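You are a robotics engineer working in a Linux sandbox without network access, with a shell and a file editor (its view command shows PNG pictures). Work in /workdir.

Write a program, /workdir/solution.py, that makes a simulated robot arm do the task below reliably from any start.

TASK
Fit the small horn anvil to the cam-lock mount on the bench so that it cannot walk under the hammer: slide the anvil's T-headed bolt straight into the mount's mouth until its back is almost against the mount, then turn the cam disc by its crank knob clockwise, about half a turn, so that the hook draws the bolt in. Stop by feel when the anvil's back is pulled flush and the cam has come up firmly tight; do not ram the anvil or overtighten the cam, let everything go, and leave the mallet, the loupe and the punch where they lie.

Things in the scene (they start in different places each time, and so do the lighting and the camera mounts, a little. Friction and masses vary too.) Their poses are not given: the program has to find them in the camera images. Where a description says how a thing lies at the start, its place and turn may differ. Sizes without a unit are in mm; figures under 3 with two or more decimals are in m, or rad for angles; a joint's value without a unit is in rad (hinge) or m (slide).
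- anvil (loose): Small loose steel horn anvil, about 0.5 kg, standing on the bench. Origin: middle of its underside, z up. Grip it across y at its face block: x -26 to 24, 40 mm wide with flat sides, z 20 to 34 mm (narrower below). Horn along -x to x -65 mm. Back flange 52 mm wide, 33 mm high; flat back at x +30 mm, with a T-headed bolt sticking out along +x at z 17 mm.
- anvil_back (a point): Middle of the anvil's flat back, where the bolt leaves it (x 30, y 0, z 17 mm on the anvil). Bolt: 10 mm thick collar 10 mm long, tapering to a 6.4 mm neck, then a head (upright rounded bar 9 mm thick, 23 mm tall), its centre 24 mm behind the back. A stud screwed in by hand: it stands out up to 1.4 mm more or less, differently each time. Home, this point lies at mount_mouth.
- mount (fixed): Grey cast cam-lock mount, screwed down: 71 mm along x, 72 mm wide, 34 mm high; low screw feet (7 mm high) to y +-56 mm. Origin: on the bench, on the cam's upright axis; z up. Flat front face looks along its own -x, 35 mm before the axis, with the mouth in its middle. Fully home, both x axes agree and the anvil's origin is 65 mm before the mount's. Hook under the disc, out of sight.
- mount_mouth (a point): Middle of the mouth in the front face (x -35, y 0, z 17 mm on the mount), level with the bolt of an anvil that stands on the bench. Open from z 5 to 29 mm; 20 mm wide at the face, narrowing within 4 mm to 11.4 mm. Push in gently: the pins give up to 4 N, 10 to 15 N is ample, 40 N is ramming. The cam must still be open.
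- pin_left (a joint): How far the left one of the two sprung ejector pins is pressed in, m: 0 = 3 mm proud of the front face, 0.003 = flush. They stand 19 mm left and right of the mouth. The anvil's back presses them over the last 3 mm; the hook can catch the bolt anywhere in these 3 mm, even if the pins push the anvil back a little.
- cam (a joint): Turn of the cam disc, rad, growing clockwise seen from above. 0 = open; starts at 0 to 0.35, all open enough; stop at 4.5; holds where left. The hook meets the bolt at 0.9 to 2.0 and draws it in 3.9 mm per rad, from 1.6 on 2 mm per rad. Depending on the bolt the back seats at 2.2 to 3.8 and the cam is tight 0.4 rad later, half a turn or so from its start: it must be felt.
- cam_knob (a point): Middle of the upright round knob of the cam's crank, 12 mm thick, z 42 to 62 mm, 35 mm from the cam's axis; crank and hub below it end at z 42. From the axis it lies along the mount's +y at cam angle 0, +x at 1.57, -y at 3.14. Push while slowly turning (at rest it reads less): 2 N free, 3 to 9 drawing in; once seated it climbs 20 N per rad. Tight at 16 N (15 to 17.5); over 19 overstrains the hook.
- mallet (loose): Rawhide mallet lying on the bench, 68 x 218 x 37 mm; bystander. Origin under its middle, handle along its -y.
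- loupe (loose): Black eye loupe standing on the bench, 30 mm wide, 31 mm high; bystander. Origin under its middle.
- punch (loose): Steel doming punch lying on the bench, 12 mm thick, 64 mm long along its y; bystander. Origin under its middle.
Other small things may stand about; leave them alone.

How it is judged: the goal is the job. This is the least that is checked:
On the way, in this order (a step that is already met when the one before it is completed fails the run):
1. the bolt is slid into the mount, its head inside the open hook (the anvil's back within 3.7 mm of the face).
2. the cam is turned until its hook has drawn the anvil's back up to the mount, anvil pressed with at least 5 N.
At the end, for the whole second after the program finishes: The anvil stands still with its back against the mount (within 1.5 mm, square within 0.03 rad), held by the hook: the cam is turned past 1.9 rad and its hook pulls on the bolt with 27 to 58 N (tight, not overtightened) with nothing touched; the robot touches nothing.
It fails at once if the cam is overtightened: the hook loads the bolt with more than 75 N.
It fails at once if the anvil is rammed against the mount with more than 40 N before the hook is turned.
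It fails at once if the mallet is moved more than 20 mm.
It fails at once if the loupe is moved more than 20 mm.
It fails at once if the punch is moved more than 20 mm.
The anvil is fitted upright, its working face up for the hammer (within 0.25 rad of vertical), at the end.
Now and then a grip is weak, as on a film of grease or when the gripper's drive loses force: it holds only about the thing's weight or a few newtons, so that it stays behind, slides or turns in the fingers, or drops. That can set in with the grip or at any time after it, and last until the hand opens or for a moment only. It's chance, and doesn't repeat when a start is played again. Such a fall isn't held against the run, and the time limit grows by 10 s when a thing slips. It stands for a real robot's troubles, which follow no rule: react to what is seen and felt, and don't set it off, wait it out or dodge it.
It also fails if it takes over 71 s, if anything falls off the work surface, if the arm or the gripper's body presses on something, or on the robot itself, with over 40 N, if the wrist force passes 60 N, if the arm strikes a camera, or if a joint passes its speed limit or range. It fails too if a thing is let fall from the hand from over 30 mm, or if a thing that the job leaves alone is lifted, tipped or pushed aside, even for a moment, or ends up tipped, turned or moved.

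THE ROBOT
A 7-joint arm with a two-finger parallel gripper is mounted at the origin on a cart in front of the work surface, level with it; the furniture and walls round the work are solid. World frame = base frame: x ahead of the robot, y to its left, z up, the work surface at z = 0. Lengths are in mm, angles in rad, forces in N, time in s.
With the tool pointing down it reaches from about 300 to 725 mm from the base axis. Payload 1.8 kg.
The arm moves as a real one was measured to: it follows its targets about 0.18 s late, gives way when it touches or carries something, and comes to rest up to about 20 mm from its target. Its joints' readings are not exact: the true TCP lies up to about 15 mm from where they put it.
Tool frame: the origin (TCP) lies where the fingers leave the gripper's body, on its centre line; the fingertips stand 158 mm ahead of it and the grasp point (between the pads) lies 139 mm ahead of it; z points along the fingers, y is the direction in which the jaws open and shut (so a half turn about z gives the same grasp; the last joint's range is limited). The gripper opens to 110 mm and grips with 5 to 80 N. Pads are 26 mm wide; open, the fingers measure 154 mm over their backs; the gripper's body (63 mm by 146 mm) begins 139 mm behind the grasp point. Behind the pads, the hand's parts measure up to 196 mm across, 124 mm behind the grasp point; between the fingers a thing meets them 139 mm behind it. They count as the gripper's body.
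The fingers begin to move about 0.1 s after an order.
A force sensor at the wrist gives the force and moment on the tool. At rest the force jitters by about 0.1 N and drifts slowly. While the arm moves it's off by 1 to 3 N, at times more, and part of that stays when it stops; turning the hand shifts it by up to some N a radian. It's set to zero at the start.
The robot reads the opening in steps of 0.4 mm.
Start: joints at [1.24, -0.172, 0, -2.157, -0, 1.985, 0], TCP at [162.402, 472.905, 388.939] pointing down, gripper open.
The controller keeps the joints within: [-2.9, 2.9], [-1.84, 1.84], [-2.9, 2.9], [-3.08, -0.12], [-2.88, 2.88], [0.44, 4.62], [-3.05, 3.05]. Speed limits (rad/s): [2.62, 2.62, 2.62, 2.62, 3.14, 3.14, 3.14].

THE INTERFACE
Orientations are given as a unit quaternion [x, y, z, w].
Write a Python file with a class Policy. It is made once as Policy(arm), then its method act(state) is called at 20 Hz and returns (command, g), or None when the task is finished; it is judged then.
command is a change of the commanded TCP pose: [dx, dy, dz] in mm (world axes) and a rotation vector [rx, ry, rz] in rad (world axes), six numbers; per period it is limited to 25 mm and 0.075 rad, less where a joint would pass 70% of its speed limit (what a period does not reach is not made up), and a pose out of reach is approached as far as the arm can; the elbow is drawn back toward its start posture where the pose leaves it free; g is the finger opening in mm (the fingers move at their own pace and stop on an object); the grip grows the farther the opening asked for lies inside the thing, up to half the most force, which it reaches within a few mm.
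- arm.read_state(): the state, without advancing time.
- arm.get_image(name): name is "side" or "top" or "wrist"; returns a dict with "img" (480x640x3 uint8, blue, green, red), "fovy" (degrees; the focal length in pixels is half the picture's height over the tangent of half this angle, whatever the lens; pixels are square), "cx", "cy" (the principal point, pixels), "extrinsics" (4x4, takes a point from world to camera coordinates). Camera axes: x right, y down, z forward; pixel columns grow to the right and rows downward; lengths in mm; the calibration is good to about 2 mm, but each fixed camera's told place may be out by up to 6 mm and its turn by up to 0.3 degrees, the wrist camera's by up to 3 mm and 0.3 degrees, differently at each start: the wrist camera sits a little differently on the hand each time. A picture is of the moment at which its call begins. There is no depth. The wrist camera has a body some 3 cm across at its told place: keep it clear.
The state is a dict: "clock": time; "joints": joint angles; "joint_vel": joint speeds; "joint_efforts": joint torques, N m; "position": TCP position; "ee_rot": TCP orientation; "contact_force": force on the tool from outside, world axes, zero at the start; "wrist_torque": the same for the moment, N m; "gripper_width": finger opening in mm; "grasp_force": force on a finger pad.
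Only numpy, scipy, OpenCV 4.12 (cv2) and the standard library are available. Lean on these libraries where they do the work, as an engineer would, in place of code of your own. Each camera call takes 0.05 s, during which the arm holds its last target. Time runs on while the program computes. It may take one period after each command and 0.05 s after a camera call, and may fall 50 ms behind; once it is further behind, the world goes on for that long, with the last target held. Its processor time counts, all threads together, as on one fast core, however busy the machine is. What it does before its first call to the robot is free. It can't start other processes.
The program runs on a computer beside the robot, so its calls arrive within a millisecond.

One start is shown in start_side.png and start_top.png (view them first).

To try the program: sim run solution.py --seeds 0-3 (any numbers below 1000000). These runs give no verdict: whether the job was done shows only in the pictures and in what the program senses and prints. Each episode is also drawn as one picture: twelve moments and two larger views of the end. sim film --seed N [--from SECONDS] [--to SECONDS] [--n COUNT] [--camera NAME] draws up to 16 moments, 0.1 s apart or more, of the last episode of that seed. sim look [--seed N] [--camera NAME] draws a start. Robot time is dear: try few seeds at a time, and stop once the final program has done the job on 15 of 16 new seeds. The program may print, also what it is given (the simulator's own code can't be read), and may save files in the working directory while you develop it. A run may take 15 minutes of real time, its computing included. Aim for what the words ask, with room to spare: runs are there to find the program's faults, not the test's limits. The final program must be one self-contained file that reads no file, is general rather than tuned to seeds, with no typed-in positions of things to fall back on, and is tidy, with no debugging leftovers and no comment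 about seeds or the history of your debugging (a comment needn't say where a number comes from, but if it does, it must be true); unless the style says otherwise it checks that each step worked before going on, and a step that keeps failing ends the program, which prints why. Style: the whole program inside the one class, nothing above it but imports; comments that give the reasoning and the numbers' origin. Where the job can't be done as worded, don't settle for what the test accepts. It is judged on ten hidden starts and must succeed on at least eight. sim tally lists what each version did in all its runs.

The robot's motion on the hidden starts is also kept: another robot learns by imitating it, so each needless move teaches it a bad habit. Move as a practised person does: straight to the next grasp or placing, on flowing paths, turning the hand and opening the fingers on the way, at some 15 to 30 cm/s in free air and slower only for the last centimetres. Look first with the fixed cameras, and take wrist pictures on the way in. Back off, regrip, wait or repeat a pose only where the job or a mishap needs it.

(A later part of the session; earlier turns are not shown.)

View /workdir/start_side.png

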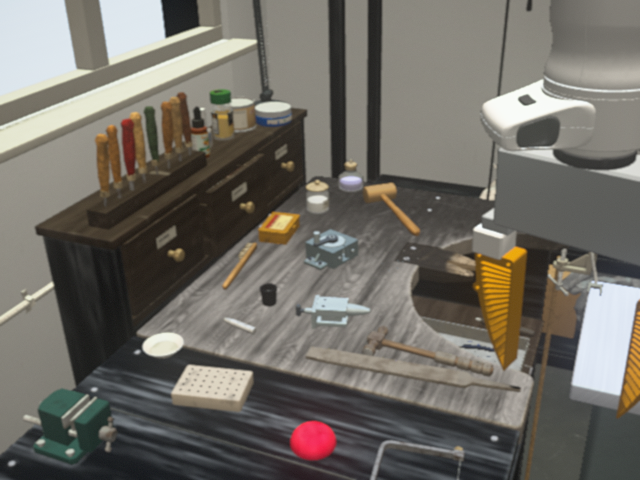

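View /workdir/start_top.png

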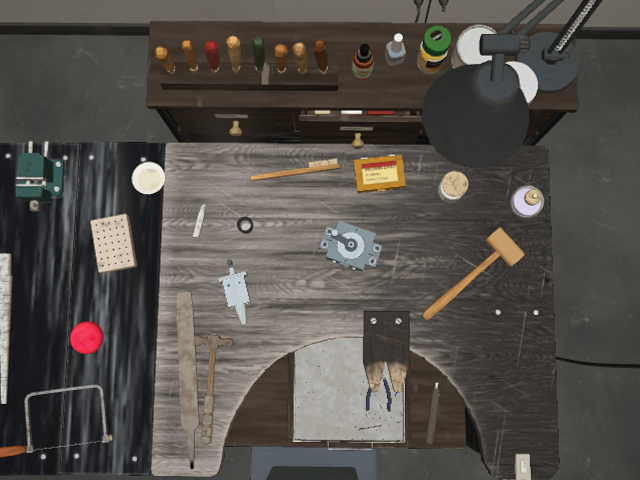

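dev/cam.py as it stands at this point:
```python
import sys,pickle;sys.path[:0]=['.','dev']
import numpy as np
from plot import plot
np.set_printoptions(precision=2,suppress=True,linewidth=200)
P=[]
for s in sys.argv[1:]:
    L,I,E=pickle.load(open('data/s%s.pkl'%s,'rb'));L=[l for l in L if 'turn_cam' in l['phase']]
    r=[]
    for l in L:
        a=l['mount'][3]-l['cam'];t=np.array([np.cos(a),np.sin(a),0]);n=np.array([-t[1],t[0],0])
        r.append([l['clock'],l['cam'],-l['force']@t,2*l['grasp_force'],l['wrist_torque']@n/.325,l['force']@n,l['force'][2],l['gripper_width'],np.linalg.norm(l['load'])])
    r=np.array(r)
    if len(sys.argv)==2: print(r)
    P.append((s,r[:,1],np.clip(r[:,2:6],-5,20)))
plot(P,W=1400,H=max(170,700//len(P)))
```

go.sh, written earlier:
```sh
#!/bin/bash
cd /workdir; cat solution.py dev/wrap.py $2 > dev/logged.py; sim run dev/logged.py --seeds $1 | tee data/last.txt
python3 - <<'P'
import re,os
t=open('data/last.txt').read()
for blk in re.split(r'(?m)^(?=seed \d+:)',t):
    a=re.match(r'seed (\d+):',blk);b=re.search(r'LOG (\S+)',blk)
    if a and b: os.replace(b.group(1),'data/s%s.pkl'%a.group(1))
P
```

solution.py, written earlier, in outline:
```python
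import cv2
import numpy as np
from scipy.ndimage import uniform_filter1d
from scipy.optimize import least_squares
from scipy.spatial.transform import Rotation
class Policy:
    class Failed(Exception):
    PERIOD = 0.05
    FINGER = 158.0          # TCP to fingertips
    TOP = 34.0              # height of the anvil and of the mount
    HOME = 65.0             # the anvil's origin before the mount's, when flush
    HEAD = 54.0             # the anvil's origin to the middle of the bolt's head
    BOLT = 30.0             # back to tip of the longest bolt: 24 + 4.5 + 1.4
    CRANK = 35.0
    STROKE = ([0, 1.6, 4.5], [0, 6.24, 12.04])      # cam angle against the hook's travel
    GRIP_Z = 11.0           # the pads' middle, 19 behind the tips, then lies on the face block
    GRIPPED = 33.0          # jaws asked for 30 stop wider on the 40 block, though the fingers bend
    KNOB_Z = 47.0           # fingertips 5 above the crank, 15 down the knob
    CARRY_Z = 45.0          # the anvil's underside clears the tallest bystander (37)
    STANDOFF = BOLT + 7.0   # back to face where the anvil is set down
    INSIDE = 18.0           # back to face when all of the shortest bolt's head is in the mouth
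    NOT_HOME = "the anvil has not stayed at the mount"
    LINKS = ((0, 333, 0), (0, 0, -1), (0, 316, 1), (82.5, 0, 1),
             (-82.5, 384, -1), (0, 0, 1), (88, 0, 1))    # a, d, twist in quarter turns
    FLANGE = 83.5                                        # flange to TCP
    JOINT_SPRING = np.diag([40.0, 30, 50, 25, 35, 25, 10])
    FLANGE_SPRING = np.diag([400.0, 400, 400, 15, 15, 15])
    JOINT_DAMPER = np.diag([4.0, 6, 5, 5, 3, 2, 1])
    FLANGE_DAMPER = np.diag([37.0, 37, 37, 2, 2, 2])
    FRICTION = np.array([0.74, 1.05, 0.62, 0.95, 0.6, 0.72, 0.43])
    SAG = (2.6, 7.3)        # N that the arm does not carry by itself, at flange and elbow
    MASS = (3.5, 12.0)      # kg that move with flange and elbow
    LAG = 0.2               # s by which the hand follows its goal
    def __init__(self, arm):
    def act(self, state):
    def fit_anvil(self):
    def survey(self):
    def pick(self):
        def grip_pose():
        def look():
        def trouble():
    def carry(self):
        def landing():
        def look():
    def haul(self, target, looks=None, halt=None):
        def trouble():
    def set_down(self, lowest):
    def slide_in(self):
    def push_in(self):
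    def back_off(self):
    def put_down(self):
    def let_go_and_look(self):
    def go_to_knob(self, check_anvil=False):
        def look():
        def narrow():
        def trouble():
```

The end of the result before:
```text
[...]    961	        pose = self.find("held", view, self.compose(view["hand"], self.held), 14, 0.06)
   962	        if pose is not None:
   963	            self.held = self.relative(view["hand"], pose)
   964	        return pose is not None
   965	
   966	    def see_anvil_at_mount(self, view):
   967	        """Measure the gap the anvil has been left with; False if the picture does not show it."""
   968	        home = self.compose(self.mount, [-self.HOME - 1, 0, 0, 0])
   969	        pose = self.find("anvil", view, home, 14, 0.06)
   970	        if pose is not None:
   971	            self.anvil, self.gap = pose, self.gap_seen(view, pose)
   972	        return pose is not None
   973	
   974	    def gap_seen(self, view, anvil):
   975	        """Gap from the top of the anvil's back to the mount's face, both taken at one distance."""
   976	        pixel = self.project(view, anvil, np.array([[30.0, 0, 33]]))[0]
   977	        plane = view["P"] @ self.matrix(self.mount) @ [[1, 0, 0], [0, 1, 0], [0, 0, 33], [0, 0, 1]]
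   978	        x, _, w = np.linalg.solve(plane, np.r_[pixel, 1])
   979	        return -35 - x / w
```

```bash
cd /workdir && sim run solution.py --seeds 400-403; sim tally | tail -1
```

```text
seed 400: ran (17.87 s, 0.52 s of it while the program computed)
  peaks (forces smoothed over 0.04 s; joint_speed as a share of its limit): {'wrist_N': 11.6, 'joint_speed': 0.43}
  printed:
    Taking a new grip: the anvil has left the hand
    Turned with 10.9 N to 0.89 rad past closing.
    The cam is tight at 3.02 rad and the gap is 0.1 mm.
seed 401: ran (15.14 s, 0.54 s of it while the program computed)
  peaks (forces smoothed over 0.04 s; joint_speed as a share of its limit): {'wrist_N': 11.28, 'joint_speed': 0.45}
  printed:
    Turned with 10.9 N to 0.85 rad past closing.
    The cam is tight at 2.92 rad and the gap is -0.1 mm.
seed 402: ran (15.38 s, 0.53 s of it while the program computed)
  peaks (forces smoothed over 0.04 s; joint_speed as a share of its limit): {'wrist_N': 11.45, 'joint_speed': 0.44}
  printed:
    Turned with 10.7 N to 0.85 rad past closing.
    The cam is tight at 3.30 rad and the gap is -0.1 mm.
seed 403: ran (15.56 s, 0.56 s of it while the program computed)
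  peaks (forces smoothed over 0.04 s; joint_speed as a share of its limit): {'wrist_N': 11.29, 'joint_speed': 0.44}
  printed:
    Turned with 10.8 N to 0.88 rad past closing.
    The cam is tight at 2.88 rad and the gap is -0.1 mm.
seed 400 drawn, picture: /workdir/pics/film_48_400.png
seed 401 drawn, picture: /workdir/pics/film_48_401.png
seed 402 drawn, picture: /workdir/pics/film_48_402.png
seed 403 drawn, picture: /workdir/pics/film_48_403.png
4 run
version 30, solution.py as it stands: 4 runs, on seeds 400-403; peak wrist force 12 N, highest fall 0 mm, largest shift of a thing to be left alone 0 mm
```

View /workdir/pics/film_48_400.png

```bash
cd /workdir && sim run solution.py --seeds 404-407; sim tally | tail -1
```

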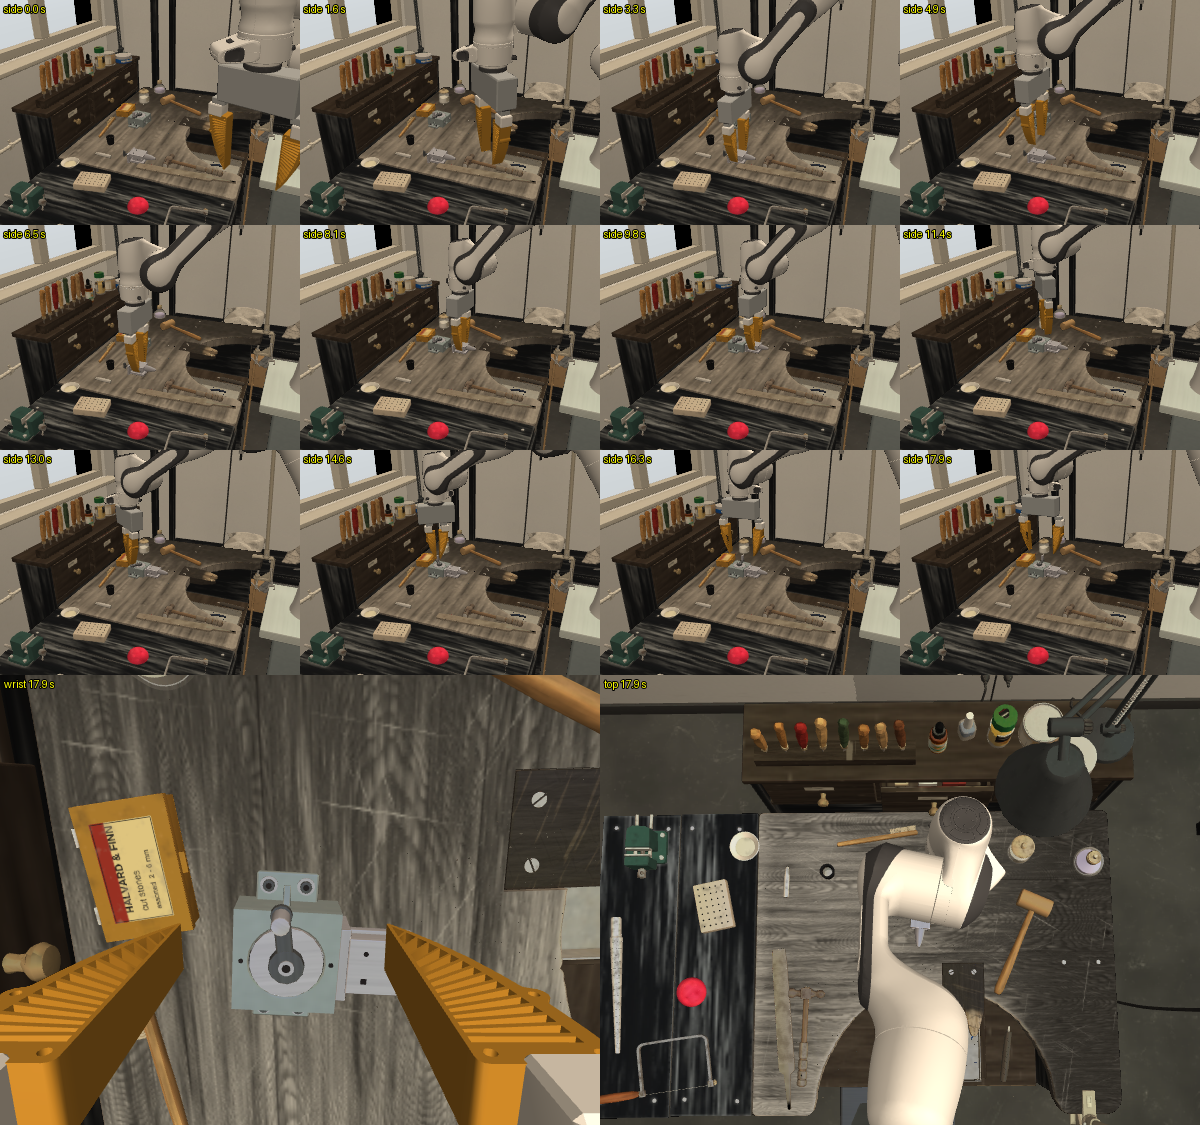

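```text
seed 404: ran (15.17 s, 0.53 s of it while the program computed)
  peaks (forces smoothed over 0.04 s; joint_speed as a share of its limit): {'wrist_N': 11.38, 'joint_speed': 0.44}
  printed:
    Turned with 10.6 N to 0.87 rad past closing.
    The cam is tight at 2.76 rad and the gap is 0.0 mm.
seed 405: ran (16.72 s, 0.62 s of it while the program computed)
  peaks (forces smoothed over 0.04 s; joint_speed as a share of its limit): {'wrist_N': 10.97, 'joint_speed': 0.44}
  printed:
    Turned with 10.5 N to 0.93 rad past closing.
    The cam is tight at 2.46 rad and the gap is -0.0 mm.
seed 406: ran (16.32 s, 0.62 s of it while the program computed)
  peaks (forces smoothed over 0.04 s; joint_speed as a share of its limit): {'wrist_N': 11.89, 'joint_speed': 0.44}
  printed:
    Taking a new grip: the wrist camera does not show the anvil
    Turned with 11.3 N to 0.82 rad past closing.
    The cam is tight at 3.04 rad and the gap is -0.1 mm.
seed 407: ran (15.28 s, 0.53 s of it while the program computed)
  peaks (forces smoothed over 0.04 s; joint_speed as a share of its limit): {'wrist_N': 11.41, 'joint_speed': 0.43}
  printed:
    Turned with 11.1 N to 0.83 rad past closing.
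    The cam is tight at 3.24 rad and the gap is -0.3 mm.
seed 404 drawn, picture: /workdir/pics/film_52_404.png
seed 405 drawn, picture: /workdir/pics/film_52_405.png
seed 406 drawn, picture: /workdir/pics/film_52_406.png
seed 407 drawn, picture: /workdir/pics/film_52_407.png
4 run
version 30, solution.py as it stands: 8 runs, on seeds 400-407; peak wrist force 12 N, highest fall 0 mm, largest shift of a thing to be left alone 0 mm
```

```bash
cd /workdir && dev/go.sh 405,406 | grep -v drawn; python3 dev/show.py 406 | grep '^  ' | head -8; python3 -c "
import cv2
m=cv2.imread('m2.png');cv2.imwrite('m3.png',m[:400])"; python3 dev/cam.py 405 406
```

View /workdir/m.png

View /workdir/m3.png

```text
seed 405: ran (16.76 s, 0.51 s of it while the program computed)
  peaks (forces smoothed over 0.04 s; joint_speed as a share of its limit): {'wrist_N': 12.0, 'joint_speed': 0.44}
  printed:
    9.21 gap 2.42  yaw 0.001 cam 0.06
    9.71 gap 2.11  yaw 0.002 cam 0.04
    Turned with 10.5 N to 0.89 rad past closing.
    15.36 gap -0.08  yaw -0.003 cam 2.44
    The cam is tight at 2.44 rad and the gap is -0.1 mm.
    bite 1.09 peak 12.1 LOG data/r_1799223364145.pkl t=15.4
seed 406: ran (16.18 s, 0.48 s of it while the program computed)
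  peaks (forces smoothed over 0.04 s; joint_speed as a share of its limit): {'wrist_N': 12.01, 'joint_speed': 0.44}
  printed:
    Taking a new grip: the wrist camera does not show the anvil
    8.43 gap 1.48  yaw -0.002 cam 0.22
    8.93 gap 0.99  yaw 0.002 cam 0.24
    Turned with 11.6 N to 0.80 rad past closing.
    14.78 gap -0.12  yaw -0.003 cam 3.04
    The cam is tight at 3.04 rad and the gap is -0.1 mm.
    bite 1.87 peak 12.1 LOG data/r_1799223364328.pkl t=14.8
2 run
  2.28 im1 anvil [544.03 203.06   3.23] 0.487 share 0.08 moved [ 0.04 -0.16  3.23]
  2.28 im1 anvil [558.87 205.27  35.83] 0.458 share 0.44 moved [-4.01  9.15 35.83]
  2.58 im2 anvil [544.83 201.08  13.47] 0.539 share 0.06 moved [ 0.84 -2.14 13.47]
  2.58 im2 anvil [563.4  199.56  25.31] 0.471 share 0.69 moved [ 1.85  4.13 25.31]
  3.33 im3 mount [565.99 -38.48   0.  ] -0.015 share 0.00 moved [0. 0. 0.]
  3.33 im3 mount [559.59 -33.   -27.06] -0.118 share 0.00 moved [ -6.25 -24.56 -27.06]
  3.33 im3 anvil [551.53 206.82  24.16] 0.470 share 0.19 moved [ 7.55  3.6  24.16]
  3.33 im3 anvil [559.87 198.09   5.9 ] 0.472 share 1.00 moved [1.04 0.68 5.9 ]
```

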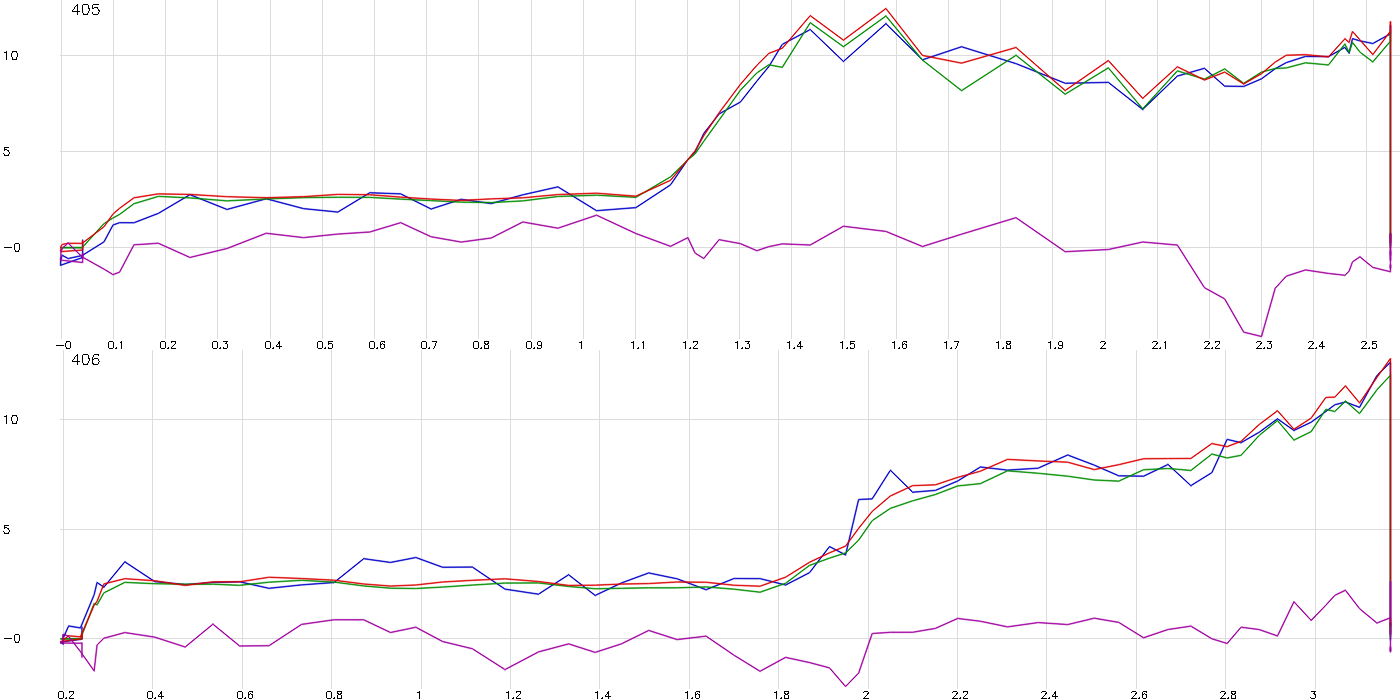

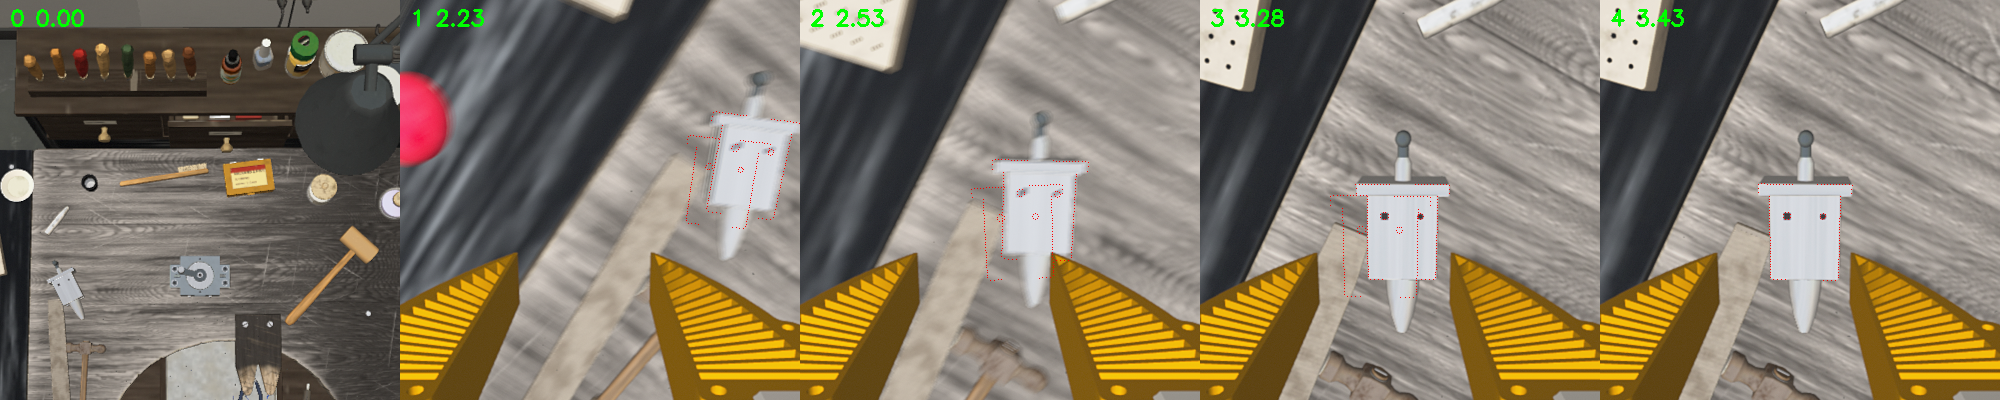

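```bash
cd /workdir && python3 - <<'P'
import sys,pickle,glob;sys.path[:0]=['.','dev']
import numpy as np
from solution import Policy
np.set_printoptions(precision=1,suppress=True,linewidth=220)
class A:
    def read_state(s): return s.st
    def get_image(s,n): return s.im
a=A();p=Policy(a);p.sense=lambda s:None
for s in '406 405 233 226 317 103 102 101 100 33 35full 27a 22 6 16 17 31 5 4full'.split():
    L,I,E=pickle.load(open('data/s%s.pkl'%s,'rb'));_,a.st,a.im=I[0];p.survey();tr=[e for e in E if e[2]=='held' and e[5]>.5][0][4];o=[]
    for k in(1,2):
        _,a.st,a.im=I[k];q,sc=p.match('anvil',p.look(),p.anvil,30,[-.04,0,.04],1.5);p.anvil=q;d=p.relative(tr,q);o.append('%.2f (%.1f %.1f %.2f)'%(sc,d[0],d[1],d[3]))
    print(s,*o)
P
```

```text
406 0.90 (2.8 -2.5 -0.03) 0.90 (1.3 -1.0 0.01)
405 0.93 (3.6 -0.9 -0.02) 0.93 (0.6 -0.8 -0.02)
233 0.83 (0.6 -0.5 -0.02) 0.87 (-0.9 -0.5 0.02)
226 0.90 (2.1 -0.8 -0.02) 0.88 (0.6 -0.8 -0.02)
317 0.92 (2.0 -0.4 -0.00) 0.91 (0.5 -0.4 -0.00)
103 0.91 (0.5 -0.7 -0.02) 0.92 (-1.0 -0.7 -0.02)
102 0.84 (2.4 1.6 -0.01) 0.88 (0.9 -1.4 -0.01)
101 0.91 (1.3 -0.1 0.01) 0.91 (-1.7 -0.1 0.01)
100 0.91 (3.1 -3.9 0.01) 0.91 (0.0 -2.4 0.01)
33 0.82 (2.1 -1.8 0.02) 0.89 (0.6 -1.8 0.02)
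35full 0.80 (2.1 -1.5 -0.01) 0.80 (-0.9 0.0 -0.01)
27a 0.90 (2.9 1.0 -0.02) 0.92 (-0.1 0.9 0.02)
22 0.82 (2.0 1.4 -0.01) 0.88 (0.4 -0.1 -0.01)
Traceback (most recent call last):
  File "<stdin>", line 10, in <module>
IndexError: list index out of range
```

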